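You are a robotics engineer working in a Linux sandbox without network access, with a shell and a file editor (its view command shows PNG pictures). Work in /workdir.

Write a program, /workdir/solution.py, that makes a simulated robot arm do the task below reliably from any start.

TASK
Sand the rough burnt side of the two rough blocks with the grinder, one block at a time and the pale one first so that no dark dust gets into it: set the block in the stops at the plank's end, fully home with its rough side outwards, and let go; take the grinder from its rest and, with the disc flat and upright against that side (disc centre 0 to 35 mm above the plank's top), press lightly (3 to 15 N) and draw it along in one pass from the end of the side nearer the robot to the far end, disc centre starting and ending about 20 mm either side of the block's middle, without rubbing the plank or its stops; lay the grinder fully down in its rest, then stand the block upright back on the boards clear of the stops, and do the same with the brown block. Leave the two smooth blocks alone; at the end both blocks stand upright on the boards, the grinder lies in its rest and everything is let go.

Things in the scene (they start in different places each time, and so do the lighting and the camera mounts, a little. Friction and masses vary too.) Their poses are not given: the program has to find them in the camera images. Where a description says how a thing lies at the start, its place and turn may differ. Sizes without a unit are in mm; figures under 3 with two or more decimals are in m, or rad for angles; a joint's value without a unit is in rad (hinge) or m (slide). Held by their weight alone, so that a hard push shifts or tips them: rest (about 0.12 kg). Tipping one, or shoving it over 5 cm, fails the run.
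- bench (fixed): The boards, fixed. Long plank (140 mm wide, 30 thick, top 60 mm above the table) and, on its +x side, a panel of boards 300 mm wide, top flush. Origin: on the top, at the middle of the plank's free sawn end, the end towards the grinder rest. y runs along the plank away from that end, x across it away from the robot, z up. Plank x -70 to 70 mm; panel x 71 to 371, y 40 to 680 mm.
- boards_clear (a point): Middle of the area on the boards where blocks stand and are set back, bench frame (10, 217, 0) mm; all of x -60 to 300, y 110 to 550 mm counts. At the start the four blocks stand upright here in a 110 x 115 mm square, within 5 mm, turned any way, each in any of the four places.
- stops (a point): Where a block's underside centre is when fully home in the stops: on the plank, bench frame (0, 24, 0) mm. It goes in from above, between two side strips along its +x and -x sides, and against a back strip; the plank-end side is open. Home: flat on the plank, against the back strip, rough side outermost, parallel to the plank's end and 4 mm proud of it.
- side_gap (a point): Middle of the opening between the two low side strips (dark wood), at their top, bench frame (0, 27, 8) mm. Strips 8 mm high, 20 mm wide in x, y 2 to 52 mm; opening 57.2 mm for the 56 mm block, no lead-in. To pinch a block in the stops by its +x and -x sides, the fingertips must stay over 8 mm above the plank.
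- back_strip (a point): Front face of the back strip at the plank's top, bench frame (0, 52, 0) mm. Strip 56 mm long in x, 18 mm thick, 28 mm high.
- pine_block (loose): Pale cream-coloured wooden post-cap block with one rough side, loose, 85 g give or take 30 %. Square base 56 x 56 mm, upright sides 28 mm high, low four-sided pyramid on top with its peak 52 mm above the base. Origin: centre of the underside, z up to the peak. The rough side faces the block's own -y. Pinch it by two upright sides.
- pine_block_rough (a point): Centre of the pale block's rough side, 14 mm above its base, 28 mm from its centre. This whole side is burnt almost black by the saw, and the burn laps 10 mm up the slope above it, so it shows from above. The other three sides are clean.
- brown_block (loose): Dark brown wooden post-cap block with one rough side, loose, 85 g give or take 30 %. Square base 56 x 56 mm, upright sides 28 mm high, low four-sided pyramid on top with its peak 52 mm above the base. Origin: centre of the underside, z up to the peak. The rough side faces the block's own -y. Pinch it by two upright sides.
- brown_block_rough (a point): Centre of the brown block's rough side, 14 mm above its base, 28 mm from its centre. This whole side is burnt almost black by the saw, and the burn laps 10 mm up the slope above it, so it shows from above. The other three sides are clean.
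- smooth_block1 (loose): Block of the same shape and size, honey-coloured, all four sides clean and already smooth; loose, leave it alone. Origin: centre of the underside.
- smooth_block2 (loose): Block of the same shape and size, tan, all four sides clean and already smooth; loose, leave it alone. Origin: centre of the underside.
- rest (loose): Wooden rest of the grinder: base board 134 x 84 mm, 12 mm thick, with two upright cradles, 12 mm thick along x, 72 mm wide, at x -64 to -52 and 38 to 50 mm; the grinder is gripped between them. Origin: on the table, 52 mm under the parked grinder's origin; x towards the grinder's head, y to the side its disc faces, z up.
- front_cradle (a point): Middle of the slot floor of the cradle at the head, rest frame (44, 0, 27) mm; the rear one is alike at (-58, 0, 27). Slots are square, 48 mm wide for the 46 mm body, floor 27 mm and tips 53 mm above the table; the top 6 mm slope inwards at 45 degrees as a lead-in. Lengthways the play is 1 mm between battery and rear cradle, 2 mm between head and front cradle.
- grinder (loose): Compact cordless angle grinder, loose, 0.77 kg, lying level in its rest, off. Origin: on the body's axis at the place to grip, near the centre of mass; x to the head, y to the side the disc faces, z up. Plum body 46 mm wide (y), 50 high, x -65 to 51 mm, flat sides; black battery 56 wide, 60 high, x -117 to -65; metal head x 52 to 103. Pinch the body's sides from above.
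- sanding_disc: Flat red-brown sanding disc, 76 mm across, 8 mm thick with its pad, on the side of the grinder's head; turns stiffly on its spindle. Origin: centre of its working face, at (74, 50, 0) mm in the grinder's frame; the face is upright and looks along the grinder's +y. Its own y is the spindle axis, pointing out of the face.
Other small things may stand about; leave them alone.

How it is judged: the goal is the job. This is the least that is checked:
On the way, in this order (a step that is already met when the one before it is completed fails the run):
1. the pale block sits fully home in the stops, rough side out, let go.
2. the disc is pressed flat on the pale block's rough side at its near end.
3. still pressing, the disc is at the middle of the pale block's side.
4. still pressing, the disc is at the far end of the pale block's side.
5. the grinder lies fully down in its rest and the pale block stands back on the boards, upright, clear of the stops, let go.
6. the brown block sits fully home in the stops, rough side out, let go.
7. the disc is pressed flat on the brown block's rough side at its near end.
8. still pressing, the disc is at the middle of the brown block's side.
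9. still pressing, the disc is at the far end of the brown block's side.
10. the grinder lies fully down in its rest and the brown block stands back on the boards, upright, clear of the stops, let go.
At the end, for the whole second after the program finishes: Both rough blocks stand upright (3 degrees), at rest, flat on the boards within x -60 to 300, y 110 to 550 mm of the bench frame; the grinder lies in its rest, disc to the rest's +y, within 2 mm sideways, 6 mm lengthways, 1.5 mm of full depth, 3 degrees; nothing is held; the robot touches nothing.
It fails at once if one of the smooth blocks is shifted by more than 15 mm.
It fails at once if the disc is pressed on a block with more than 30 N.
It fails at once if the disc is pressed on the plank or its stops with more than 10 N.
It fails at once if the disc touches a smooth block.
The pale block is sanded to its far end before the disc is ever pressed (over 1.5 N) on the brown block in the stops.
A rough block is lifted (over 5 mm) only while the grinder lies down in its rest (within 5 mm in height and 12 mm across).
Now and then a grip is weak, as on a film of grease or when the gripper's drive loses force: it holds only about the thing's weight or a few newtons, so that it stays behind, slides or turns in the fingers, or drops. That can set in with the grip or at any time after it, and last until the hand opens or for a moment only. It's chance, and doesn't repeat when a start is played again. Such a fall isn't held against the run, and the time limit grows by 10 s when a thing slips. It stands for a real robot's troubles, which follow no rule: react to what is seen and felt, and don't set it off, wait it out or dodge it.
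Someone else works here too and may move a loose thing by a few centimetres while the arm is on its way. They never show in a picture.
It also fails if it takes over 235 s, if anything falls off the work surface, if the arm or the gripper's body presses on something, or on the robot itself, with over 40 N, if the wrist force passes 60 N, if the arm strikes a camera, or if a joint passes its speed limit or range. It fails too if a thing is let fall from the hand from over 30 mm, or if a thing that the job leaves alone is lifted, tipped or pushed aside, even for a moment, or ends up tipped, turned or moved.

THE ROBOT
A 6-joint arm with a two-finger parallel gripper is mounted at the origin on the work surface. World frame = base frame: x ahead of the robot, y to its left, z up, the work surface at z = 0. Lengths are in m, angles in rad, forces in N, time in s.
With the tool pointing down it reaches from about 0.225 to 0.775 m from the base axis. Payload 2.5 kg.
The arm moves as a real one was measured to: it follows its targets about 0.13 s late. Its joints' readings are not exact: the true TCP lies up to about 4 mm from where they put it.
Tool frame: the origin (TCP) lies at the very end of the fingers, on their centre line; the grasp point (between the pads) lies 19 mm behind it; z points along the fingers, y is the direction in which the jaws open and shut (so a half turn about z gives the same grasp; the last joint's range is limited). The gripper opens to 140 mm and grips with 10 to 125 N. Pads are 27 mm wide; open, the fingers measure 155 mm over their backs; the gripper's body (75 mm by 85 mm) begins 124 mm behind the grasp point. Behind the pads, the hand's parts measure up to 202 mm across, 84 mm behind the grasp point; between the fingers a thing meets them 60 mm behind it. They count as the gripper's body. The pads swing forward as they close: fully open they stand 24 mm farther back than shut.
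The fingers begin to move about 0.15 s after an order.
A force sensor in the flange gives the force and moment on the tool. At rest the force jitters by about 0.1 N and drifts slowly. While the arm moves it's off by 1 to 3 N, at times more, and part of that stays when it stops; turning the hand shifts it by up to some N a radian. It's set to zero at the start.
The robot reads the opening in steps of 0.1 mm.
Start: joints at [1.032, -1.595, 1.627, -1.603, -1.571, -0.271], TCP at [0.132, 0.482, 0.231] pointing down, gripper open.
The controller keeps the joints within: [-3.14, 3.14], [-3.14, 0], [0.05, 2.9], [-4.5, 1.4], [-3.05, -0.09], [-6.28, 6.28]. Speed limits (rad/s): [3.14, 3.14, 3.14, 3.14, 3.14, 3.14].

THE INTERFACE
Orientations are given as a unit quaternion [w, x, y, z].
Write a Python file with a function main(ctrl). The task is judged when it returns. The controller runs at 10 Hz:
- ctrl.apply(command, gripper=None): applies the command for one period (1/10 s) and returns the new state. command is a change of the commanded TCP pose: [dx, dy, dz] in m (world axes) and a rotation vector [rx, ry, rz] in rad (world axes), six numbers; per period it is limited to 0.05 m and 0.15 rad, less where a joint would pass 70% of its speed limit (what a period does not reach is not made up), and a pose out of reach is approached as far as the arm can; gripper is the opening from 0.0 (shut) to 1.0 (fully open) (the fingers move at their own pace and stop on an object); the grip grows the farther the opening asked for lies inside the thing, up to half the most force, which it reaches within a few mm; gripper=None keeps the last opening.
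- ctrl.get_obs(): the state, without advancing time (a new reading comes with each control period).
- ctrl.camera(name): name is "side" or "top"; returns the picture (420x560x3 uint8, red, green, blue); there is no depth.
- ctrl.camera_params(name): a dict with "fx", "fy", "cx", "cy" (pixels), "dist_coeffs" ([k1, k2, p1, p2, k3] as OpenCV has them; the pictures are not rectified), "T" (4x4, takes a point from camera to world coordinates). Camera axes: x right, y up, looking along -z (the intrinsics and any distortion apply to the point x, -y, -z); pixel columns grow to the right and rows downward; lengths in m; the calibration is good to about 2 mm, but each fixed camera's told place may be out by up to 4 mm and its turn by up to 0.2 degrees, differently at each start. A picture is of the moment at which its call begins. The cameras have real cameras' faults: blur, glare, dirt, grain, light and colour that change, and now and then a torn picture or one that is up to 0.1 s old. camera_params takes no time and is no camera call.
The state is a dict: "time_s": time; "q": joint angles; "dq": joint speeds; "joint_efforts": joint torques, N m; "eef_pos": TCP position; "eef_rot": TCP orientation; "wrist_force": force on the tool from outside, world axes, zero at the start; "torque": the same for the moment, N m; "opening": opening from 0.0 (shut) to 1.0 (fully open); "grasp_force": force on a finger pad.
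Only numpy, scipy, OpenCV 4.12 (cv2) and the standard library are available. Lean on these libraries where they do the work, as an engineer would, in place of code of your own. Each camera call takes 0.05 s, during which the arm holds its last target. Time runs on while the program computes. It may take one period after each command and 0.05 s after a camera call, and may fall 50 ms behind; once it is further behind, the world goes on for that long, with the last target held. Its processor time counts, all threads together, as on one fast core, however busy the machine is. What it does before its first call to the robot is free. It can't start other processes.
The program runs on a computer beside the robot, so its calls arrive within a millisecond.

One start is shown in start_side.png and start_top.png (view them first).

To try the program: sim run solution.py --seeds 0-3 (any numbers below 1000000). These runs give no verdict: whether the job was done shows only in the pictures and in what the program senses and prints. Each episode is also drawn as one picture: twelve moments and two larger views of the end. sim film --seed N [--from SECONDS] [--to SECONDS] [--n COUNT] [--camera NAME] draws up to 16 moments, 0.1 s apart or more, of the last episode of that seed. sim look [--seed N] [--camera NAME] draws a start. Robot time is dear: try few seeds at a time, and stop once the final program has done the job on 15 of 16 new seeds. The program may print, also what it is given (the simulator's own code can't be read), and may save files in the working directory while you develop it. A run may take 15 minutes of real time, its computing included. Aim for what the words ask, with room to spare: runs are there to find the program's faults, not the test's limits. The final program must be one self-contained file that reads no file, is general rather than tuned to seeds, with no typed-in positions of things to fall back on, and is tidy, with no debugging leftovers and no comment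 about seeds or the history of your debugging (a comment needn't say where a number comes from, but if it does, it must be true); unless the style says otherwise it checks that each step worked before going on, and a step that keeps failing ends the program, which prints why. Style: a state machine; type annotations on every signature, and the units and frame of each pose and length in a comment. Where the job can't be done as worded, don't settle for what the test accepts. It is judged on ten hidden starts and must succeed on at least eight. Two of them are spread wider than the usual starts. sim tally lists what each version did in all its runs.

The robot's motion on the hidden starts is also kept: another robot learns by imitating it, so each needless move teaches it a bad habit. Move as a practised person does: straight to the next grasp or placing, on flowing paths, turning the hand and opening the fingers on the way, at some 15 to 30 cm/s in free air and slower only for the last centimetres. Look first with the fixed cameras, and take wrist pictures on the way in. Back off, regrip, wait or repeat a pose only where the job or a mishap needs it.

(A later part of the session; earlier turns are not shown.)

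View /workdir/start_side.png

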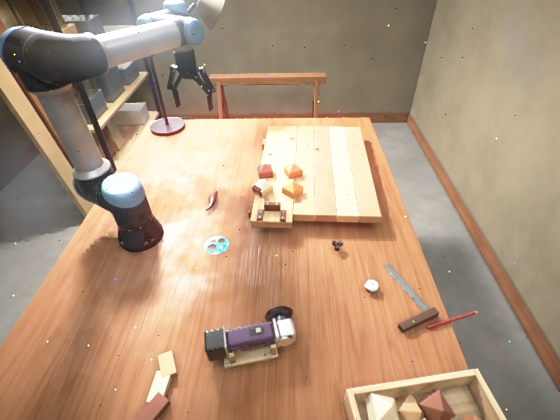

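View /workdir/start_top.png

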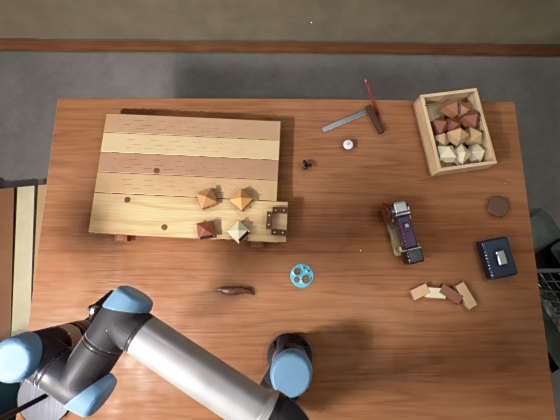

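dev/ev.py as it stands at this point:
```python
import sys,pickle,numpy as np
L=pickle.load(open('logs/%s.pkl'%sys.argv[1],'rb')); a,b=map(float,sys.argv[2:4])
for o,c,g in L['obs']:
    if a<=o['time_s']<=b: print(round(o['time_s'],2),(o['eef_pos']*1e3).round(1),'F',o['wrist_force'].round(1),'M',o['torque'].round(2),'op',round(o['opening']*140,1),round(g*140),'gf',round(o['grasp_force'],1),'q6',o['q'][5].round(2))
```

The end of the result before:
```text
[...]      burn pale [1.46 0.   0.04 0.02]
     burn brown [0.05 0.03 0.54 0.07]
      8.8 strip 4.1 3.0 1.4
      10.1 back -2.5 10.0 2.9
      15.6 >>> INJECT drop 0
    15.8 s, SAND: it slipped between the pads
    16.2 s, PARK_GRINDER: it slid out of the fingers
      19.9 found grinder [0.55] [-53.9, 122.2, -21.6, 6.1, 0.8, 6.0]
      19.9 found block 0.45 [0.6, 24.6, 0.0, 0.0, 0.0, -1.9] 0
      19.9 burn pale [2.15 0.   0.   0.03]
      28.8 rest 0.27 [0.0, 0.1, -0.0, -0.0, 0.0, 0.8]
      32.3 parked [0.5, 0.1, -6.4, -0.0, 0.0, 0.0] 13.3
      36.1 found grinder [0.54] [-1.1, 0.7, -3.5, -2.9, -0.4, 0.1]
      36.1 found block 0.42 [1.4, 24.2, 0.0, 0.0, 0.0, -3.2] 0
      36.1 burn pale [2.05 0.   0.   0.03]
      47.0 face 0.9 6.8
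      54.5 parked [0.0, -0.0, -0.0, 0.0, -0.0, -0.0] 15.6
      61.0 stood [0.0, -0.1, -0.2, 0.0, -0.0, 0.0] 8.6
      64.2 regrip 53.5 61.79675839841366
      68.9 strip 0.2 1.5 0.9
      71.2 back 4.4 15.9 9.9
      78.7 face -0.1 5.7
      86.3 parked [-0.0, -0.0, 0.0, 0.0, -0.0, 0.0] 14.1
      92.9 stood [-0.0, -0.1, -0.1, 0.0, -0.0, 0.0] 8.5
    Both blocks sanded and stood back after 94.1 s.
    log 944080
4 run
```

```bash
cd /workdir; python3 dev/ev.py 052598 32.0 33.2; echo; python3 dev/ev.py 052598 35.0 37.0; sim film --seed 0 --from 33.5 --to 48 --n 16 --camera side; ls -t pics | head -6
```

```bash
cd /workdir; sed -n '/^class Job/,$p' dev/body.py | sed -n '1,330p'
```

```text
32.01 [472.3 184.8  91.6] F [-5.2  0.7  0. ] M [ 0.    0.02 -0.02] op 80.0 80 gf 0.0 q6 0.34
32.11 [472.2 184.8  83.9] F [-5.1  1.  -0.7] M [-0.    0.03 -0.03] op 80.0 80 gf 0.0 q6 0.34
32.21 [472.1 184.8  78.3] F [-5.9  0.7  0.1] M [ 0.    0.01 -0.02] op 80.0 80 gf 0.0 q6 0.34
32.31 [472.2 184.8  75.2] F [-5.3  1.2  0.8] M [ 0.01  0.   -0.04] op 80.0 80 gf 0.0 q6 0.34
32.41 [472.2 184.8  73.6] F [-5.1  2.   0.5] M [ 0.01  0.   -0.02] op 80.0 42 gf 0.0 q6 0.34
32.51 [472.2 184.8  73.1] F [-5.4  1.5  1. ] M [ 0.01  0.   -0.01] op 70.1 42 gf 0.0 q6 0.34
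32.61 [472.7 184.9  73.6] F [-6.1  1.2  6.6] M [-0.04  0.4  -0.06] op 52.9 42 gf 63.5 q6 0.34
32.71 [472.7 184.9  73.6] F [-6.3  1.3  8.4] M [-0.13  0.31 -0.05] op 52.9 42 gf 63.7 q6 0.34
32.81 [472.4 184.8  73.7] F [-5.2  1.6 -0.6] M [ 0.01  0.04 -0.02] op 54.5 42 gf 30.9 q6 0.34
32.91 [472.1 184.8  76. ] F [-4.6  1.4  0.2] M [-0.    0.02 -0.04] op 55.9 42 gf 2.0 q6 0.34
33.01 [472.2 184.8  80.9] F [-6.6  1.3  0.2] M [-0.04  0.04 -0.04] op 56.0 42 gf 1.3 q6 0.34
33.11 [472.3 184.8  85.9] F [-5.5  0.6 -1.2] M [-0.03  0.04 -0.03] op 56.0 42 gf 0.9 q6 0.34

35.01 [472.3 184.8  71.7] F [-5.2  0.3  1.1] M [-0.01  0.   -0.03] op 56.0 42 gf 1.5 q6 0.34
35.11 [472.3 184.8  71.2] F [-5.1  1.2  1.1] M [-0.02  0.01 -0.01] op 56.0 42 gf 1.5 q6 0.34
35.21 [472.2 184.8  70.8] F [-5.3  1.3  1.1] M [-0.01  0.02 -0.03] op 56.0 42 gf 1.5 q6 0.34
35.31 [472.2 184.8  70.7] F [-5.1  1.3  1.1] M [ 0.    0.01 -0.03] op 56.0 80 gf 1.4 q6 0.34
35.41 [472.2 184.9  70.6] F [-5.1  1.2  1.1] M [ 0.01  0.01 -0.04] op 65.9 80 gf 0.0 q6 0.34
35.51 [472.2 184.8  70.6] F [-5.4  1.1  1. ] M [ 0.    0.   -0.03] op 79.9 80 gf 0.0 q6 0.34
35.61 [472.2 184.8  70.6] F [-5.2  1.   0.8] M [-0.    0.   -0.03] op 80.0 80 gf 0.0 q6 0.34
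35.71 [472.2 184.9  71.1] F [-5.2  1.   1.2] M [-0.    0.   -0.02] op 80.0 80 gf 0.0 q6 0.34
35.81 [472.2 184.8  71.7] F [-5.2  1.4  1.1] M [-0.   -0.   -0.02] op 80.0 80 gf 0.0 q6 0.34
35.91 [472.2 184.8  72.3] F [-5.4  1.2  0.8] M [-0.01  0.   -0.03] op 80.0 80 gf 0.0 q6 0.34
36.01 [472.3 184.8  72.8] F [-5.7  1.2  0.5] M [-0.01  0.   -0.02] op 80.0 42 gf 0.0 q6 0.34
36.11 [472.3 184.8  73. ] F [-5.4  1.   0.3] M [-0.02  0.01 -0.03] op 70.1 42 gf 0.0 q6 0.34
36.21 [472.7 184.8  73.5] F [-5.3  1.3  5.2] M [ 0.02  0.28 -0.04] op 52.9 42 gf 63.6 q6 0.34
36.31 [472.6 184.9  73.5] F [-5.6  1.6  7. ] M [-0.04  0.16 -0.  ] op 52.9 42 gf 63.8 q6 0.34
36.41 [472.4 184.8  73.7] F [-4.9  0.7 -0.7] M [ 0.01  0.02 -0.03] op 53.8 42 gf 48.2 q6 0.34
36.51 [472.1 184.8  76.1] F [-5.1  0.5 -2.2] M [ 0.01  0.03 -0.02] op 54.6 42 gf 27.4 q6 0.34
36.61 [472.1 184.8  81.4] F [-5.5  1.2 -0.6] M [ 0.02 -0.   -0.03] op 54.7 42 gf 27.0 q6 0.34
36.71 [472.2 184.9  87.3] F [-4.7  0.8 -0.2] M [-0.    0.01 -0.03] op 54.7 42 gf 27.0 q6 0.34
36.81 [472.3 184.8  92.1] F [-5.4  0.8 -1.2] M [ 0.01  0.03 -0.03] op 54.7 42 gf 27.0 q6 0.34
36.91 [472.4 184.9  93.6] F [-5.6  0.3  0. ] M [ 0.01  0.01 -0.05] op 54.7 42 gf 27.0 q6 0.34
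picture: /workdir/pics/part_0_0.png
part_0_0.png
film_47_5.png
film_47_2.png
film_47_1.png
film_47_0.png
z.png
```

```text
class Job:
    """The state machine. Each state's method does one step, checks it and returns the next state."""

    def __init__(self, ctrl: Any) -> None:
        self.ctrl = ctrl
        self.cameras = {name: Camera(ctrl.camera_params(name)) for name in ("top", "side")}
        self.arm = Arm(ctrl)
        self.first_views: list[View] = []
        self.first_places: dict[Block, Array] = {}  # world poses in those views
        self.bench = self.grinder = self.rest = np.eye(4)  # world poses; the rest's is that of a grinder lying in it
        self.blocks: list[Block] = []  # the pale one, the brown one, then the smooth ones
        self.block = Block("", np.eye(4))  # the one being worked on
        self.held = BLOCK  # what the hand holds or last held
        self.in_hand = np.eye(4)  # its pose, tool frame
        self.picked_at = np.eye(4)  # world pose from which the last block was lifted
        self.shaky = False  # it may have shifted from that pose, so it is put down slowly
        self.doubt = 7 * MM  # m, how far cameras and arm may disagree about the stops; less once they have been felt
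        self.unsure = False  # something went wrong, so the known poses need a fresh look
        self.just_looked = False  # the known poses come from such a look

    def run(self) -> None:
        """Step through the states until the job is done or one step keeps failing."""
        steps = {State.SURVEY: self.survey, State.PICK_BLOCK: self.pick_block, State.SEAT_BLOCK: self.seat_block,
                 State.PICK_GRINDER: self.pick_grinder, State.SAND: self.sand, State.PARK_GRINDER: self.park_grinder,
                 State.STAND_BLOCK: self.stand_block, State.CHECK_END: self.check_end, State.RECOVER: self.recover,
                 State.LOOK_AGAIN: self.look_again}
        state, mishaps = State.SURVEY, []
        while state is not State.DONE:
            dbg(state.name)
            try:
                following = steps[state]()
            except Mishap as mishap:
                print(f"{self.arm.obs['time_s']:.1f} s, {state.name}: {mishap}")
                mishaps.append((state, self.block))
                if mishaps.count(mishaps[-1]) == MAX_MISHAPS:
                    print(f"Giving up: {state.name} failed {MAX_MISHAPS} times.")
                    return
                following = State.SURVEY if state is State.SURVEY else mishap.resume
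                if state in (State.SEAT_BLOCK, State.STAND_BLOCK):
                    self.block.place = self.arm.tcp @ self.in_hand
                elif state in (State.SAND, State.PARK_GRINDER):
                    self.grinder = self.arm.tcp @ self.in_hand
            self.just_looked = state is State.LOOK_AGAIN
            state = following
        print(f"Both blocks sanded and stood back after {self.arm.obs['time_s']:.1f} s.")

    def plan(self) -> State:
        """The step that the scene calls for when the hand is empty."""
        if self.unsure:
            return State.LOOK_AGAIN
        if not self.is_parked():
            return State.PICK_GRINDER
        for block in self.blocks[:2]:
            if not (block.sanded and self.is_stood(block.place)):
                self.block = block
                return State.PICK_GRINDER if self.is_home(block.place) and not block.sanded else State.PICK_BLOCK
        return State.CHECK_END

    def is_home(self, place: Array) -> bool:
        """Whether a block at this world pose sits in the stops, rough side out."""
        return apart(place, self.bench @ HOME) < 0.1 * MM and skew(place, self.bench) < DEG

    def in_stops(self, place: Array) -> bool:
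        """Whether a block at this world pose stands between the side strips, whichever way round."""
        return apart(place, self.bench @ HOME) < 25 * MM

    def is_stood(self, place: Array) -> bool:
        """Whether a block at this world pose stands upright in the clear area of the boards."""
        x, y, z = carry(np.linalg.inv(self.bench), place[:3, 3]) / MM
        return -52 < x < 292 and 118 < y < 542 and abs(z) < 4 and tilt(place) < 3 * DEG

    def is_parked(self) -> bool:
        """Whether the grinder lies down in its rest."""
        return apart(self.grinder, self.rest) < MM and skew(self.grinder, self.rest) < DEG

    def others(self, block: Block) -> list[Array]:
        """World poses of all blocks but one."""
        return [other.place for other in self.blocks if other is not block]

    # -------------------------------------------------------------- looking

    def look(self, names: Sequence[str] = ("top", "side"), frames: int = 1) -> list[View]:
        """Fresh views; several frames are averaged against grain."""
        pictures = [[self.ctrl.camera(name) for name in names] for _ in range(frames)]
        return [View(self.cameras[name], picture, self.arm.free_mask(self.cameras[name]))
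                for name, picture in zip(names, np.mean(pictures, axis=0, dtype=np.float32))]

    def follow(self, views: Sequence[View], shape: Shape, place: Array, others: Sequence[Array] = ()) -> Array:
        """A standing thing's world pose: the known one itself, unless the pictures clearly show that it has moved."""
        here = support(views, shape, place)
        for merit, fit in search(views, shape, [spun(place, np.arange(-32, 33, 8))], 68 * MM, 4):
            if all(apart(fit, other) > 45 * MM for other in others):
                moved = apart(fit, place) > 8 * MM or skew(fit, place) > 12 * DEG
                clear = merit > max(0.2, 0.35 * in_sight(views, shape, fit), 1.3 * here)
                dbg('follow', round(here, 2), round(merit, 2), round(in_sight(views, shape, place), 2), off(place, fit), 'MOVED' * int(moved and clear))
                return settle(views, shape, fit) if moved and clear else place
        return place

    def confirm(self, views: Sequence[View], shape: Shape, place: Array, name: str) -> None:
        """Raise a mishap if a thing that should show at a world pose does not."""
        visible = in_sight(views, shape, place)
        if visible > 0.5 and support(views, shape, place) < 0.24 * visible and not self.just_looked:
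            raise Mishap(f"the {name} is not where it was")

    def track(self, shape: Shape, place: Array, name: str, others: Sequence[Array] = ()) -> Array:
        """World pose of the thing that the hand is nearing; if someone has moved it, stop and measure it afresh."""
        views = self.look(("side",))
        if tilt(place) < DEG and self.follow(views, shape, place, others) is not place:
            self.arm.move([], stop=True)
            views = self.look(frames=2)
            place = self.follow(views, shape, place, others)
        self.confirm(views, shape, place, name)
        return place

    def see_rough_side(self, views: Sequence[View], block: Block, place: Array) -> None:
        """Set a block's world pose to the one of a pose's four look-alikes whose -y side is burnt."""
        options = sides(place)
        burns = [burn(views, option) for option in options]
        block.place = options[int(np.argmax(burns))]
        block.side_is_clear = np.diff(np.sort(burns))[-1] > 0.18
        dbg('burn', block.name, np.round(burns, 2))

    def see_grinder_in_hand(self, views: Sequence[View]) -> bool:
        """Update the grinder's pose in the hand; True if it has slid or turned between the pads."""
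        expected = self.arm.tcp @ self.in_hand
        give = freedom((20, 0, 20), (0, 0.3, 0), expected)
        fit = refine(views, GRINDER, expected, give)
        guesses = [expected @ turn((0, pitch * DEG, 0)) for pitch in range(-54, 55, 6)]
        merit, best = search(views, GRINDER, [guesses], 36 * MM, 2, give, expected[:3, [0, 2]].T)[0]
        dbg('in hand', score(views, GRINDER, fit).round(2), off(expected, fit), round(merit, 2), off(expected, best))
        if merit > score(views, GRINDER, fit)[0] + 0.04:
            fit = best
        along, _, up = np.abs(carry(np.linalg.inv(expected), fit[:3, 3]))
        slipped = merit > 0.25 and (along > 2.5 * MM or up > 6 * MM or skew(fit, expected) > 3 * DEG)
        if slipped:
            self.in_hand = np.linalg.inv(self.arm.tcp) @ fit
        return slipped

    def came_along(self, views: Sequence[View]) -> bool:
        """Whether the grinder shows in the rising hand rather than in its rest; a picture may be a little old."""
        risen = (self.arm.tcp @ self.in_hand)[2, 3] - self.rest[2, 3]
        left, lifted = (score(views, GRINDER, self.rest, box((0,), (-2 * MM, 0, 2 * MM), heights)).max()
                        for heights in ((0,), risen - np.arange(0, 13, 3) * MM))
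        dbg('lift', round(risen / MM), round(left, 2), round(lifted, 2))
        return lifted > left - 0.05

    def find_block(self, views: Sequence[View], block: Block) -> Array:
        """World pose of a block near where it was last known, standing, tilted or toppled, on boards or table."""
        last = pose(*block.place[:2, 3], yaw=yaw_of(block.place))
        postures = spun(last, np.arange(0, 90, 11.25))
        for angle in (12, 27, 90, 139.4):  # degrees: on a side strip, on the back strip, on a side, on a slope
            postures += spun(last @ turn((angle * DEG, 0, 0)), np.arange(0, 360, 12))
        to_middle = pose(z=20 * MM)
        groups = []
        for x, y in itertools.product((-0.06, 0.06), repeat=2):
            spot = last[:3, 3] + [x, y, 0]
            for height in (BOARDS_Z, 0.0):
                guesses = [moved_to(BLOCK.set_on(p, height) @ to_middle, spot) @ np.linalg.inv(to_middle)
                           for p in postures]
                groups += [guesses[:8], guesses[8:]]
        best, best_merit = block.place, 0.0
        for merit, fit in [found for i, give in enumerate((LEVEL, LOOSE))
                           for found in search(views, BLOCK, groups[i::2], 60 * MM, 12, give)]:
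            middle = fit @ to_middle
            sunk = BENCH.gap(self.bench, carry(fit, np.vstack([BLOCK.corners, to_middle[:3, 3]]))) < -5 * MM
            if sunk or any(apart(middle, other @ to_middle) < 42 * MM for other in self.others(block)):
                continue
            if apart(fit, self.first_places[block]) > 15 * MM:  # edges that were there before are not the block's
                merit -= 0.5 * max(0.0, score(self.first_views, BLOCK, fit)[0] - 0.1)
            merit += 0.03 * (tilt(fit) < 0.01 * DEG)
            if merit > best_merit:
                best, best_merit = fit, merit
        dbg('found block', round(best_merit, 2), off(self.bench, best), round(tilt(best) / DEG))
        if best_merit < 0.25:
            raise Mishap(f"the {block.name} block is not to be seen")
        return best

    def find_grinder(self, views: Sequence[View]) -> Array:
        """World pose of the grinder near where it was last known, in its rest, on top of it or on the table."""
        last = pose(*self.grinder[:2, 3], yaw=yaw_of(self.grinder))
        headings = spun(last, np.arange(-40, 41, 8))
        postures = ((0, 0, 14), (0, 0, 35), (10, 0, 0), (-20, 0, 5), (0, 18, 5), (0, -18, 5))  # roll, pitch, mm up
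        groups = [[GRINDER.set_on(heading @ turn((roll * DEG, pitch * DEG, 0)), height * MM) for heading in headings]
                  for roll, pitch, height in postures]
        fits = [settle(views, GRINDER, search(views, GRINDER, [group], 100 * MM, 1, LOOSE)[0][1], LOOSE)
                for group in groups]
        best = max(fits, key=lambda fit: score(views, GRINDER, fit)[0])
        dbg('found grinder', score(views, GRINDER, best).round(2), off(self.rest, best))
        if score(views, GRINDER, best)[0] < 0.28:
            raise Mishap("the grinder is not to be seen")
        return best

    def shift_scene(self, shift: Array) -> None:
        """Move the cameras and all that they have seen by a shift (m, world) that a touch has revealed."""
        move = pose(*shift)
        self.bench, self.grinder, self.rest = move @ self.bench, move @ self.grinder, move @ self.rest
        for thing in [*self.cameras.values(), *self.blocks]:
            thing.place = move @ thing.place

    # -------------------------------------------------------------- handling

    def hand_for(self, place: Array) -> Array:
        """TCP pose (world) that puts the held thing at a world pose."""
        return place @ np.linalg.inv(self.in_hand)

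    def carried(self, tcp: Array) -> Array:
        """A TCP pose (world) moved straight up or down to where the held thing is at its carrying height."""
        height = BLOCK_CARRY_Z if self.held is BLOCK else GRINDER_CARRY_Z
        return self.hand_for(self.held.set_on(tcp @ self.in_hand, height))

    def room(self, tcp: Array, jaws: float, obstacles: Sequence[tuple[Shape, Array]]) -> float:
        """Least gap (m) between the pads, at a TCP pose (world) and an opening (m), and shapes or the table."""
        sideways = [side * (jaws / 2 / MM + depth) for side in (-1, 1) for depth in (0, 9)]
        pads = carry(tcp, box(np.linspace(-13.5, 13.5, 5), sideways, np.linspace(-3, -75, 7)) * MM)
        return min([pads[:, 2].min()] + [shape.gap(place, pads) for shape, place in obstacles])

    def block_grasp(self) -> tuple[Array, float]:
        """TCP pose (world) and opening (m) for the block: by its +x and -x sides unless something is in the way."""
        obstacles = [(BENCH, self.bench), (PARKED, self.rest)] + [(BLOCK, p) for p in self.others(self.block)]
        options = []
        for side in sides(self.block.place)[:2]:
            tcp = side @ pose(z=13 * MM) @ pose(yaw=np.pi / 2) @ POINT_DOWN
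            if abs(tcp[2, 1]) > 0.6:
                continue
            if tilt(side) > 40 * DEG:  # toppled: lean the hand only part of the way, so that it can right the block
                lean = np.arctan2(tcp[2, 0], -tcp[2, 2])
                tcp = side @ pose(z=15 * MM) @ pose(yaw=np.pi / 2) @ POINT_DOWN
                tcp = tcp @ turn((0, -(lean - np.sign(lean) * 38 * DEG), 0))
            options += [(tcp, jaws) for jaws in (BLOCK_JAWS, BLOCK_WIDTH + 12 * MM)]
        if not options:
            raise Mishap("the block lies so that it cannot be pinched")
        return max(options, key=lambda option: min(self.room(*option, obstacles), 3 * MM))

    def grinder_grasp(self) -> tuple[Array, float]:
        """TCP pose (world) and opening (m) for the grinder: as deep on its body as there is room for."""
        if tilt(self.grinder) > 55 * DEG:
            raise Mishap("the grinder lies on its side")
        obstacles = [(BENCH, self.bench), (REST, self.rest)]
        options = [(self.grinder @ pose(x * MM, 0, -depth * MM) @ POINT_DOWN, jaws)
                   for x in (0, -15, 15) for jaws in (GRINDER_JAWS, GRINDER_WIDTH + 18 * MM) for depth in (22, 14, 6, 0)]
        return max(options, key=lambda option: min(self.room(*option, obstacles), 7 * MM))

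    def reach(self, grasp: Callable[[], tuple[Array, float]], check: Callable[[], None]) -> None:
        """Bring the open hand to a grasp, with a last look on the way in that may still change that grasp."""
        arm = self.arm
        planned, jaws = grasp()
        tcp = min((planned, planned @ pose(yaw=np.pi)), key=lambda option: skew(option, arm.ahead))
        if apart(tcp, arm.ahead) < 15 * MM and skew(tcp, arm.ahead) < 5 * DEG:  # the fingers are around it already
            arm.move([(tcp, 0.03)], stop=True)
            return
        if arm.lead[2] < HOVER_Z - 50 * MM:
            arm.move([(raised(arm.ahead, HOVER_Z - arm.lead[2]), FAST)])
        arm.jaws = jaws
        for attempt in range(3):
            tcp = min((planned, planned @ pose(yaw=np.pi)), key=arm.effort)
            close_by = tcp @ pose(z=-62 * MM)
            over = raised(close_by, 0.0 if attempt else max(0.0, HOVER_Z - close_by[2, 3]))
            arm.move([(over, FAST), (close_by, LIFT)], stop=attempt > 0)
            check()
            before, (planned, arm.jaws) = planned, grasp()
            if np.allclose(before, planned):
                break
        else:
            raise Mishap("it keeps moving")
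        pushed = arm.lift_gauge()
        speeds = (0.03, 0.02) if self.just_looked or attempt else (0.13, NEAR)
        if arm.move([(tcp @ pose(z=-9 * MM), speeds[0]), (tcp, speeds[1])], lambda: pushed() > 7, stop=True):
            raise Mishap("a finger landed on something")

    def take(self, shape: Shape, place: Array, width: float, square: float) -> Array:
        """Grip a thing at a world pose (widths in m, as for Arm.grip); returns its world pose between the pads."""
        arm = self.arm
        self.held, self.in_hand, self.shaky = shape, np.linalg.inv(arm.ahead) @ place, False
        arm.grip(width, square)
        # The closing pads swing forward and push the hand up a little.
        self.in_hand = pose(z=arm.tcp[2, 3] - arm.ahead[2, 3]) @ self.in_hand
        return raised(arm.ahead @ self.in_hand, arm.tcp[2, 3] - arm.ahead[2, 3])

    def way_off_cradle(self, zero_force: Array, zero_moment: Array) -> Array:
        """Shift (m, rest frame) that frees a grinder caught on a cradle, from where the wrist feels the touch."""
        arm, axes = self.arm, self.rest[:3, :3]
        arm.move([(raised(arm.tcp, -0.6 * MM), CREEP)], stop=True)
        for _ in arm.readings.copy():
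            arm.tick()
        force = (arm.mean("wrist_force") - zero_force) @ axes
        lever = (carry(arm.tcp, np.array([0, 0, -SENSOR_LEVER])) - carry(arm.tcp @ self.in_hand, UNDERSIDE)) @ axes
        moment = (arm.mean("torque") - zero_moment) @ axes + np.cross(lever, force)
        x, y = np.array([-moment[1], moment[0]]) / max(force[2], 3.0)  # m from the middle of the underside
        dbg('caught', force.round(1), round(x / MM), round(y / MM))
        # Battery or head on a cradle: move that end outwards. Body on a cradle's tip: move away from the tip.
        return 2 * MM * np.array([np.sign(x) * (abs(x) > 25 * MM), -np.sign(y) * (abs(y) > 12 * MM)])

    def free_spot(self, near: Array) -> Array:
        """Point (m, world) on the boards' clear area near another, with room all round for block and fingers."""
        spots = carry(self.bench, box(np.arange(-20, 261, 10), np.arange(150, 511, 10), (0,)) * MM)
        room = np.min([np.linalg.norm(spots - other[:3, 3], axis=1) for other in self.others(self.block)], axis=0)
        if not self.block.sanded and not self.unsure and self.is_stood(self.picked_at):
            spots = np.vstack([spots, self.picked_at[:3, 3]])
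            room = np.append(room, np.inf)
        leaning = -self.in_hand[2, 2] < np.cos(20 * DEG)
        merit = 20 * np.minimum(room, 150 * MM if leaning else 100 * MM) - np.linalg.norm(spots - near, axis=1)
        return spots[merit.argmax()]

    # -------------------------------------------------------------- states

    def survey(self) -> State:
        """Find the bench, the grinder and the four blocks, searching the table ahead of the arm."""
        views = self.first_views = self.look(frames=2)
        tiles = [(x, y) for x in np.arange(0.32, 0.72, 0.12) for y in np.arange(-0.48, 0.3, 0.12)]
        groups = [spun(pose(x, y, BOARDS_Z), np.arange(-20, 21, 8)) for x, y in tiles if y > -0.3]
        merit, bench = search(views, PLANK_END, groups, 60 * MM, 6)[0]
        if merit < 0.33:
            raise Mishap("the stops are not to be seen")
        bench = refine(views, BENCH, bench)
        # The cameras' told places differ by a few mm: make them agree on the bench.
        fits = [search([view], PLANK_END, [[bench]], 12 * MM, 1, SHIFT)[0][1] for view in views]
        fits = [refine([view], BENCH, refine([view], BENCH, fit)) for view, fit in zip(views, fits)]
        self.bench = nudged(fits[0], offset(*fits) / 2)
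        for view, fit in zip(views, fits):
            view.camera.place = pose(*offset(fit, self.bench)[:3]) @ view.camera.place

        groups = [spun(pose(x, y, PARKED_Z), np.arange(-35, 36, 7)) for x, y in tiles if y < bench[1, 3]]
        merit, place = search(views, PARKED, groups, 60 * MM, 4)[0]
        if merit < 0.3:
            raise Mishap("the grinder is not to be seen")
        self.grinder = self.rest = settle(views, PARKED, place)

        groups = [spun(self.bench @ pose(x, y), np.arange(0, 90, 11.25))
                  for x in np.arange(-0.02, 0.33, 0.11) for y in np.arange(0.13, 0.55, 0.11)]
        places: list[Array] = []
```

View /workdir/pics/part_0_0.png

View /workdir/pics/film_47_5.png

```bash
cd /workdir; sed -n '/^class Job/,$p' dev/body.py | sed -n '330,600p'; sim tally | tail -12
```

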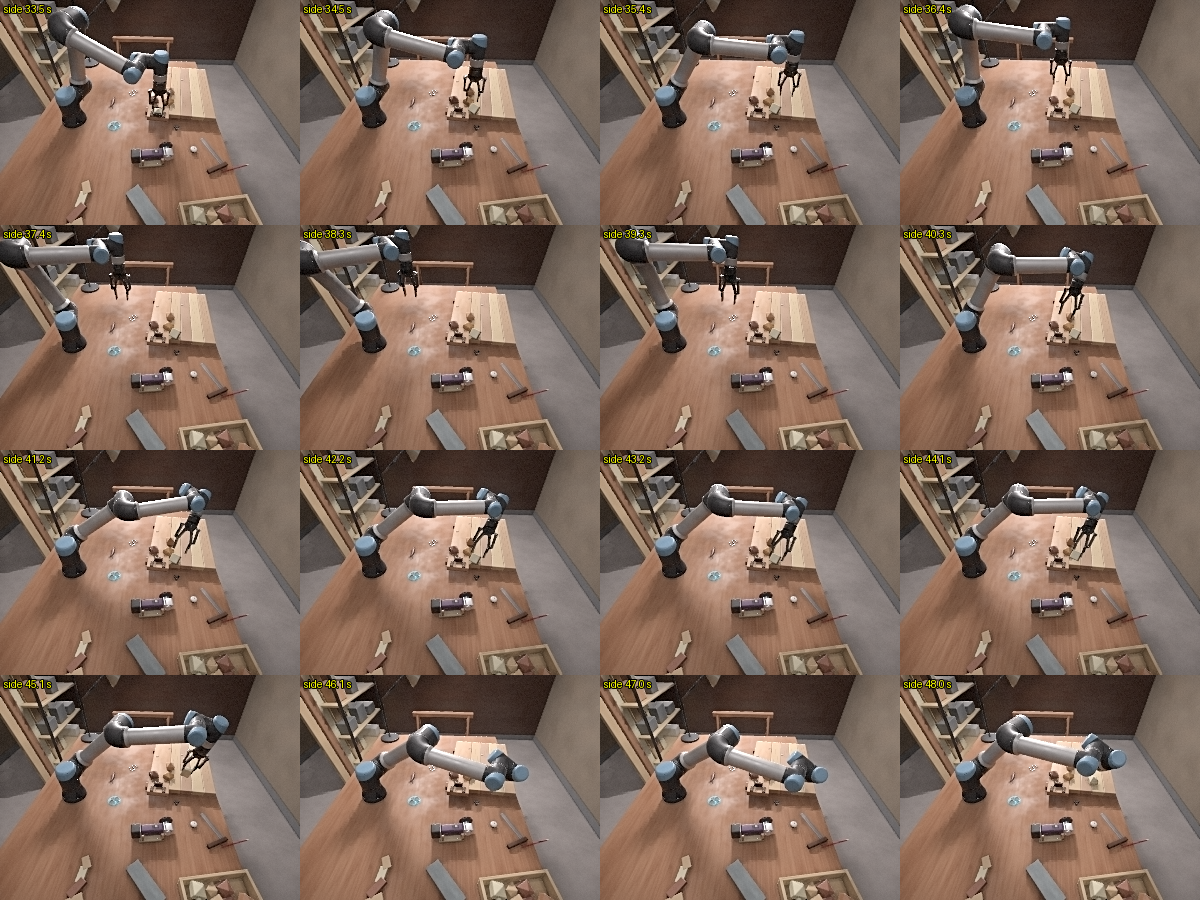

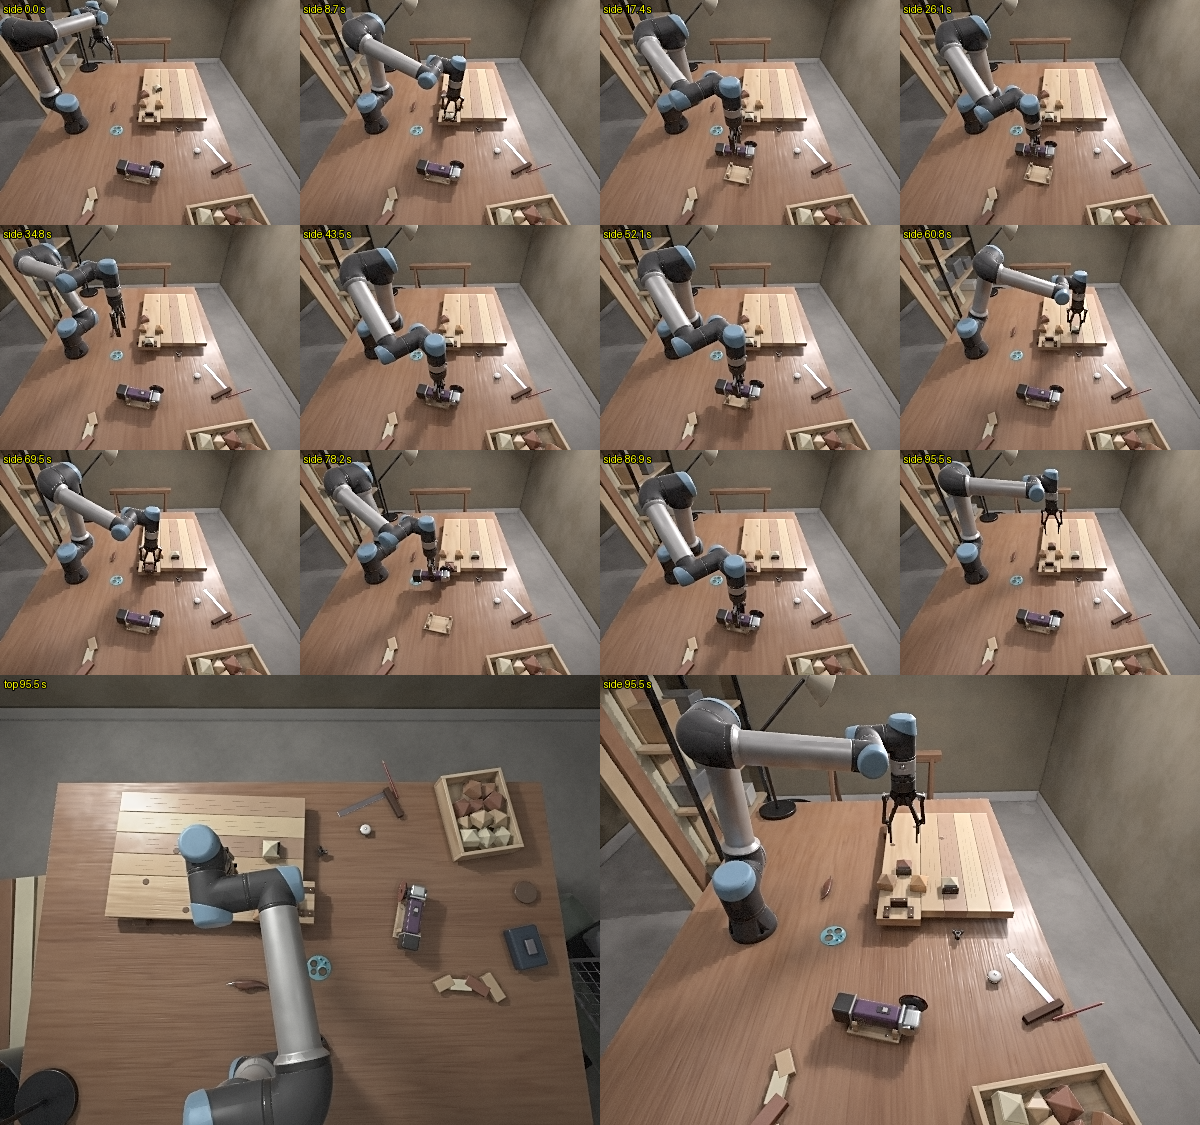

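```text
        places: list[Array] = []
        for merit, place in search(views, BLOCK, groups, 56 * MM, 10):
            if merit > 0.25 and len(places) < 4 and all(apart(place, other) > 50 * MM for other in places):
                places.append(settle(views, BLOCK, place))
        if len(places) < 4:
            raise Mishap(f"only {len(places)} blocks are to be seen")
        tints = np.array([tint(views, place) for place in places])
        pale, brown = int(np.argmax(tints @ [-1, 1, 1])), int(np.argmax(tints @ [1, -2, 0]))
        if pale == brown:
            raise Mishap("the blocks' colours cannot be told apart")
        self.blocks = [Block("pale", places[pale]), Block("brown", places[brown])]
        for block in self.blocks:
            self.see_rough_side(views, block, block.place)
        self.blocks += [Block("smooth", places[i]) for i in range(4) if i not in (pale, brown)]
        self.first_places = {block: block.place for block in self.blocks}
        return self.plan()

    def pick_block(self) -> State:
        """Pinch the block; one that is not held fit for the stops is first stood on a free spot."""
        block = self.block

        def check() -> None:
            block.place = self.track(BLOCK, block.place, f"{block.name} block", self.others(block))

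        self.reach(self.block_grasp, check)
        standing = tilt(block.place) < DEG and abs(block.place[2, 3] - BOARDS_Z) < MM
        to_seat = standing and not block.sanded and not self.in_stops(block.place)
        block.place = self.take(BLOCK, block.place, BLOCK_WIDTH, BLOCK_SQUARE if to_seat else STROKE)
        self.picked_at = block.place
        self.shaky = self.unsure = not standing
        return State.SEAT_BLOCK if to_seat and abs(self.in_hand[1, 0]) > 0.9 else State.STAND_BLOCK

    def seat_block(self) -> State:
        """Tip the block into the stops, feel the far strip, level it, push it against the back strip, let go."""
        arm = self.arm
        across, along = self.bench[:3, 0], self.bench[:3, 1]
        # The cameras' error enters twice: in where the stops are and in where the block sits between the pads.
        short = 8 * MM + 4 * MM * np.linalg.norm(along - self.block.place[:3, 1])  # m, to the back strip at first
        edge_z = 5 * MM  # m above the plank: the lower edge while it feels for the strip

        def tipped(gap: float, height: float) -> Array:
            """TCP pose (world) with the block's lower edge a gap (m) from the far strip and a height (m) up."""
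            edge = self.bench @ pose(FAR_STRIP_X - gap, HOME[1, 3] - short, height)
            return self.hand_for(edge @ turn((0, TIP, 0)) @ pose(x=-BLOCK_WIDTH / 2))

        def level(y: float, height: float) -> Array:
            """TCP pose (world) with the block level between the strips, y and height (m) from home."""
            return self.hand_for(self.bench @ HOME @ pose(0.2 * MM, y, height))

        start = tipped(self.doubt, edge_z)
        arm.move([(self.carried(arm.ahead), LIFT), (self.carried(start), FAST), (raised(start, 24 * MM), LIFT),
                  (raised(start, 8 * MM), 0.08)], mind_grip=True)
        landed = arm.lift_gauge()
        if arm.move([(start, 0.02)], lambda: landed() > 6, mind_grip=True):
            raise Mishap("the block landed on the stops")
        pushed, zero = arm.side_gauge(across), arm.mean("torque")[2]
        if not arm.move([(tipped(-12 * MM, edge_z), CREEP)], lambda: pushed() > 1.2 or landed() > 5, stop=True):
            raise Mishap("the side strip was not felt")
        if landed() > 3.5 + 0.5 * pushed():
            raise Mishap("the block landed on the stops")
        overhang = (STRIP_HEIGHT - edge_z) * np.tan(TIP)  # m, of the side over its lower edge, at the strip's top
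        found = offset(tipped(overhang, edge_z), arm.tcp)[:3] @ across
        dbg('strip', round(found / MM, 1), round(pushed(), 1), round(landed(), 1))
        self.shift_scene(found * across)

        if arm.move([(level(1.5 * MM - short, 1.5 * MM), 0.015)], lambda: landed() > 9):
            raise Mishap("the block jammed between the strips")
        pushed = arm.side_gauge(along)
        if not arm.move([(level(24 * MM, 1.2 * MM), 0.014)], lambda: pushed() > 2.5 or landed() > 9, stop=True):
            raise Mishap("the back strip was not felt")
        home = offset(level(0, 0), arm.tcp)[:3] @ along + 0.25 * MM
        dbg('back', round(home / MM, 1), round(short / MM, 1), round(pushed(), 1))
        if not arm.move([(level(home, -3 * MM), 0.006)], lambda: landed() > 4, stop=True):
            raise Mishap("the plank was not felt")
        dbg('plank', off(level(home, 0), arm.tcp), round(pushed(), 1), round(arm.obs["torque"][2] - zero, 2))
        wedged = abs(arm.obs["torque"][2] - zero) > 0.22
        if wedged or arm.weak or abs(arm.tcp[2, 3] - level(0, 0)[2, 3]) > 1.5 * MM:
            raise Mishap("the block is not flat and square in the stops")
        arm.release(BLOCK_JAWS)
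        self.block.place = self.bench @ HOME
        self.unsure = not self.block.side_is_clear  # it now faces the side camera, which can settle the matter
        return self.plan()

    def pick_grinder(self) -> State:
        """Pinch the grinder's body, lift it and see that it comes along."""
        arm, parked = self.arm, self.is_parked()

        def check() -> None:
            if parked:
                self.grinder = self.rest = self.track(PARKED, self.grinder, "grinder")

        self.reach(self.grinder_grasp, check)
        self.grinder = self.take(GRINDER, self.grinder, GRINDER_WIDTH, GRINDER_SQUARE if parked else STROKE)
        if not parked:
            self.shaky = self.unsure = True
            return State.PARK_GRINDER
        self.rest, gripped = self.grinder, arm.ahead
        if arm.move([(self.carried(gripped), 0.11)], arm.wavered) or not self.came_along(self.look(("side",))):
            arm.halt()
            landed = arm.lift_gauge()
            arm.move([(gripped, 0.014)], lambda: landed() > 10, stop=True)
            arm.release(GRINDER_JAWS)
            raise Mishap("the grinder slid between the pads as it was lifted", State.PICK_GRINDER)
        return State.SAND

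    def sand(self) -> State:
        """Carry the grinder to the block, press the disc on its near end and draw it to the far end."""
        arm, along = self.arm, self.bench[:3, 1]

        def disc_at(x: float, depth: float) -> Array:
            """TCP pose (world) with the disc x (m) along the block's side and a depth (m) past its face."""
            return self.hand_for(self.bench @ pose(x, FACE_Y + depth, DISC_HEIGHT) @ np.linalg.inv(DISC))

        short = self.doubt + 3 * MM
        arm.move([(self.carried(disc_at(-HALF_PASS, -short - 12 * MM)), FAST), (disc_at(-HALF_PASS, -short), 0.07)],
                 stop=True, mind_grip=True)
        if self.see_grinder_in_hand(self.look(("side",))) or arm.weak:
            raise Mishap("the grinder slipped between the pads")
        pressed = arm.side_gauge(along)
        if not arm.move([(disc_at(-HALF_PASS, self.doubt + 5 * MM), CREEP)], lambda: pressed() > 1.5, stop=True):
            raise Mishap("the disc did not meet the block")
        face = offset(disc_at(-HALF_PASS, 0), arm.tcp)[:3] @ along
        dbg('face', round(face / MM, 1), round(pressed(), 1))

        depth, forces = face + PRESS / STIFFNESS, []
        arm.aim(disc_at(-HALF_PASS, depth))
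        stroke = np.linspace(-HALF_PASS, HALF_PASS, round(2 * HALF_PASS / PASS_SPEED / PERIOD) + 1)
        for x in np.pad(stroke, (4, 5), mode="edge"):
            arm.lead = arm.coordinates(disc_at(x, depth))
            arm.tick()
            forces.append(pressed())
            if len(forces) > 2:
                depth += 0.22 * (PRESS - forces[-1]) / STIFFNESS
            if arm.weak or abs(depth - face) > 4 * MM or forces[-1] > 18:
                raise Mishap("the disc does not bear on the block as it should")
        dbg('pass', np.round(forces, 1).tolist(), round((depth - face) / MM, 1))
        views = self.look()
        if self.see_grinder_in_hand(views[1:]) or not 3.5 < min(forces[2:]) <= max(forces[2:]) < 14.5:
            raise Mishap("the pass was uneven")
        self.block.sanded = True
        self.bench, self.doubt = pose(*(face * along)) @ self.bench, 2.5 * MM
        self.block.place = self.bench @ HOME
        self.rest = self.follow(views, REST, self.rest)
        for block in self.blocks:
            if block is not self.block:
                block.place = self.follow(views, BLOCK, block.place, self.others(block))
        return State.PARK_GRINDER

    def park_grinder(self) -> State:
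        """Carry the grinder back and lower it into the cradles until they take its weight."""
        arm = self.arm
        trim = np.array([-0.4 * MM, 0.0])  # m, rest frame: starts in the middle of the lengthways play

        def over_rest(height: float) -> Array:
            """TCP pose (world) with the grinder a height (m) above its place in the rest."""
            return self.hand_for(self.rest @ pose(*trim, height))

        at_block = apart(arm.ahead @ self.in_hand @ DISC, self.bench) < 70 * MM
        arm.move([(pose(*(-14 * MM * at_block * self.bench[:3, 1])) @ self.carried(arm.ahead), 0.09)])
        arm.pad_forces.clear()  # the pressing itself changed them
        arm.move([(self.carried(over_rest(0)), FAST)])
        self.shaky |= arm.wavered()
        arm.move([] if self.shaky else [(over_rest(39 * MM), 0.07)], stop=True)
        views = self.look(("side",))
        self.shaky |= self.see_grinder_in_hand(views)
        if self.unsure:
            merit, seen = search(views, REST, [spun(self.rest, np.arange(-24, 25, 6))], 60 * MM, 3)[0]
            seen = settle(views, REST, seen)
            dbg('rest', round(merit, 2), off(self.rest, seen))
            if merit > 0.25 and (apart(seen, self.rest) > 6 * MM or skew(seen, self.rest) > 4 * DEG):
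                self.rest = seen
        if self.shaky:
            arm.move([(self.carried(over_rest(0)), NEAR), (over_rest(39 * MM), NEAR)], stop=True)
        for _ in range(6):
            zero_force, zero_moment, landed = arm.mean("wrist_force"), arm.mean("torque"), arm.lift_gauge()
            speeds = (0.015, 0.015) if self.shaky else (0.022, 0.032)
            arm.move([(over_rest(22 * MM), speeds[0]), (over_rest(8 * MM), speeds[1]), (over_rest(1.5 * MM), 0.013),
                      (over_rest(-10 * MM), 0.007)], lambda: landed() > 8.5, stop=True)
            height = arm.tcp[2, 3] - over_rest(0)[2, 3]
            dbg('parked', off(over_rest(0), arm.tcp), round(landed(), 1))
            if height < 9 * MM:
                self.unsure |= abs(height) > 6 * MM
                arm.release(GRINDER_JAWS)
                self.grinder = self.rest
                return self.plan()
            self.shaky = True
            trim += self.way_off_cradle(zero_force, zero_moment)
            arm.move([(raised(arm.ahead, 5 * MM), NEAR), (over_rest(height + 4 * MM), 0.02)], stop=True)
        self.unsure = True
        raise Mishap("the grinder keeps catching on the cradles")

    def stand_block(self) -> State:
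        """Stand the held block on a free part of the boards."""
        arm = self.arm
        spot = self.free_spot(arm.ahead[:3, 3])
        lean = np.arctan2(self.in_hand[0, 2], -self.in_hand[2, 2])  # rad about the jaws' axis, to make it upright
        radial = np.arctan2(spot[1], spot[0])  # a leaning hand leans across this direction, where the arm has room
        headings = [arm.lead[5]] if abs(lean) < 20 * DEG else [radial - np.pi / 2, radial + np.pi / 2]
        hand = min((pose(yaw=heading) @ POINT_DOWN @ turn((0, np.clip(lean, -52 * DEG, 52 * DEG), 0))
                    for heading in headings), key=arm.effort)
        place = BLOCK.set_on(moved_to(hand @ self.in_hand, spot), BOARDS_Z)
        down = self.hand_for(place)
        if apart(self.carried(arm.ahead), self.carried(down)) > 8 * MM or skew(arm.ahead, down) > 5 * DEG:
            arm.move([(self.carried(arm.ahead), 0.12), (self.carried(down), FAST)])
        arm.move([(raised(down, 24 * MM), LIFT)])
        self.shaky |= arm.wavered()
        arm.move([(raised(down, 15 * MM if self.shaky else 7 * MM), 0.08)])
        self.shaky |= arm.wavered()
        landed = arm.lift_gauge()
        # A weak grip lets the block ride up the pads unfelt, so the way down is cut short before the tips land.
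        lowest = -10 * MM if self.unsure and not arm.weak else -3 * MM
        felt = arm.move([(raised(down, 1.2 * MM), 0.013 if self.shaky else 0.02), (raised(down, lowest), 0.006)],
                        lambda: landed() > 4.5, stop=True)
        dbg('stood', off(down, arm.tcp), round(landed(), 1))
        self.unsure |= apart(arm.tcp, down) > 6 * MM or not (felt or arm.wavered())
        arm.release(BLOCK_JAWS)
        self.block.place = place
        return self.plan()

    def check_end(self) -> State:
        """Lift the hand clear and see that the blocks and the grinder are where they were left."""
        if not self.just_looked:
            self.arm.move([(raised(self.arm.ahead, 110 * MM), 0.2)], stop=True)
            views = self.look()
            self.confirm(views, PARKED, self.rest, "grinder")
            for block in self.blocks[:2]:
                self.confirm(views, BLOCK, block.place, f"{block.name} block")
        return State.DONE

    def recover(self) -> State:
        """Come to a stop; put down whatever is still held, or else open the hand for a fresh look."""
        arm, self.shaky = self.arm, True
        if arm.held_width is None:
            self.unsure = True
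            arm.move([], stop=True)
            arm.release(max(arm.opening, BLOCK_WIDTH + 12 * MM))
            return State.LOOK_AGAIN
        if self.held is BLOCK:
            self.unsure |= not arm.wavered()
            return State.STAND_BLOCK
        if not arm.weak:
            arm.move([], stop=True)
            self.see_grinder_in_hand(self.look(("side",)))
        return State.PARK_GRINDER

    def look_again(self) -> State:
        """Take the arm out of the cameras' way and find the grinder and the rough blocks afresh."""
        arm = self.arm
        clear = arm.ahead @ pose(z=-50 * MM) if arm.lead[2] < HOVER_Z - 20 * MM else arm.ahead
        arm.move([(clear, LIFT), (raised(clear, max(0.0, HOVER_Z + 20 * MM - clear[2, 3])), FAST),
                  (pose(*LOOKOUT, arm.lead[5]) @ POINT_DOWN, FAST)], stop=True)
        views = self.look(frames=2)

        parked = self.follow(views, PARKED, self.rest)
        if self.held is BLOCK and self.is_parked() and support(views, PARKED, parked) > 0.3:
            self.grinder = self.rest = parked
        else:
            self.grinder = self.find_grinder(views)
            if abs(self.grinder[2, 0]) < np.sin(4 * DEG) and abs(self.grinder[2, 3] - PARKED_Z) < 8 * MM:
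                level = pose(*self.grinder[:2, 3], PARKED_Z, yaw_of(self.grinder))  # only its rest holds it so
                self.grinder = self.rest = settle(views, PARKED, level)
            else:
                self.rest = self.follow(views, REST, self.rest)

        for block in self.blocks:
            if block is not self.block:
                block.place = self.follow(views, BLOCK, block.place, self.others(block))
        block = self.block
        seated, known = self.is_home(block.place), block.place
        place = self.find_block(views, block)
        if seated and apart(place, known) < 7 * MM and tilt(place) < 8 * DEG:
version 1, dev/cap.py: 2 runs, on seeds 0-1; peak wrist force 0 N, highest fall 0 mm, largest shift of a thing to be left alone 0 mm
version 2, dev/cap.py: 22 runs, on seeds 2-23; peak wrist force 0 N, highest fall 0 mm, largest shift of a thing to be left alone 0 mm
version 3, dev/probe.py: 1 runs, on seeds 2; peak wrist force 11 N, highest fall 0 mm, largest shift of a thing to be left alone 262 mm
version 4, dev/run.py: 2 runs, on seeds 0-1; peak wrist force 26 N, highest fall 0 mm, largest shift of a thing to be left alone 0 mm
version 5, dev/run.py: 4 runs, on seeds 0-3; peak wrist force 26 N, highest fall 0 mm, largest shift of a thing to be left alone 0 mm
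version 6, dev/run.py: 8 runs, on seeds 4-11; peak wrist force 35 N, highest fall 0 mm, largest shift of a thing to be left alone 0 mm
version 7, dev/run.py: 4 runs, on seeds 1,5-6,11; peak wrist force 23 N, highest fall 0 mm, largest shift of a thing to be left alone 0 mm
version 8, dev/run.py: 4 runs, on seeds 0-2,5; peak wrist force 14 N, highest fall 50 mm, largest shift of a thing to be left alone 0 mm
The program as it stands hasn't run.
```

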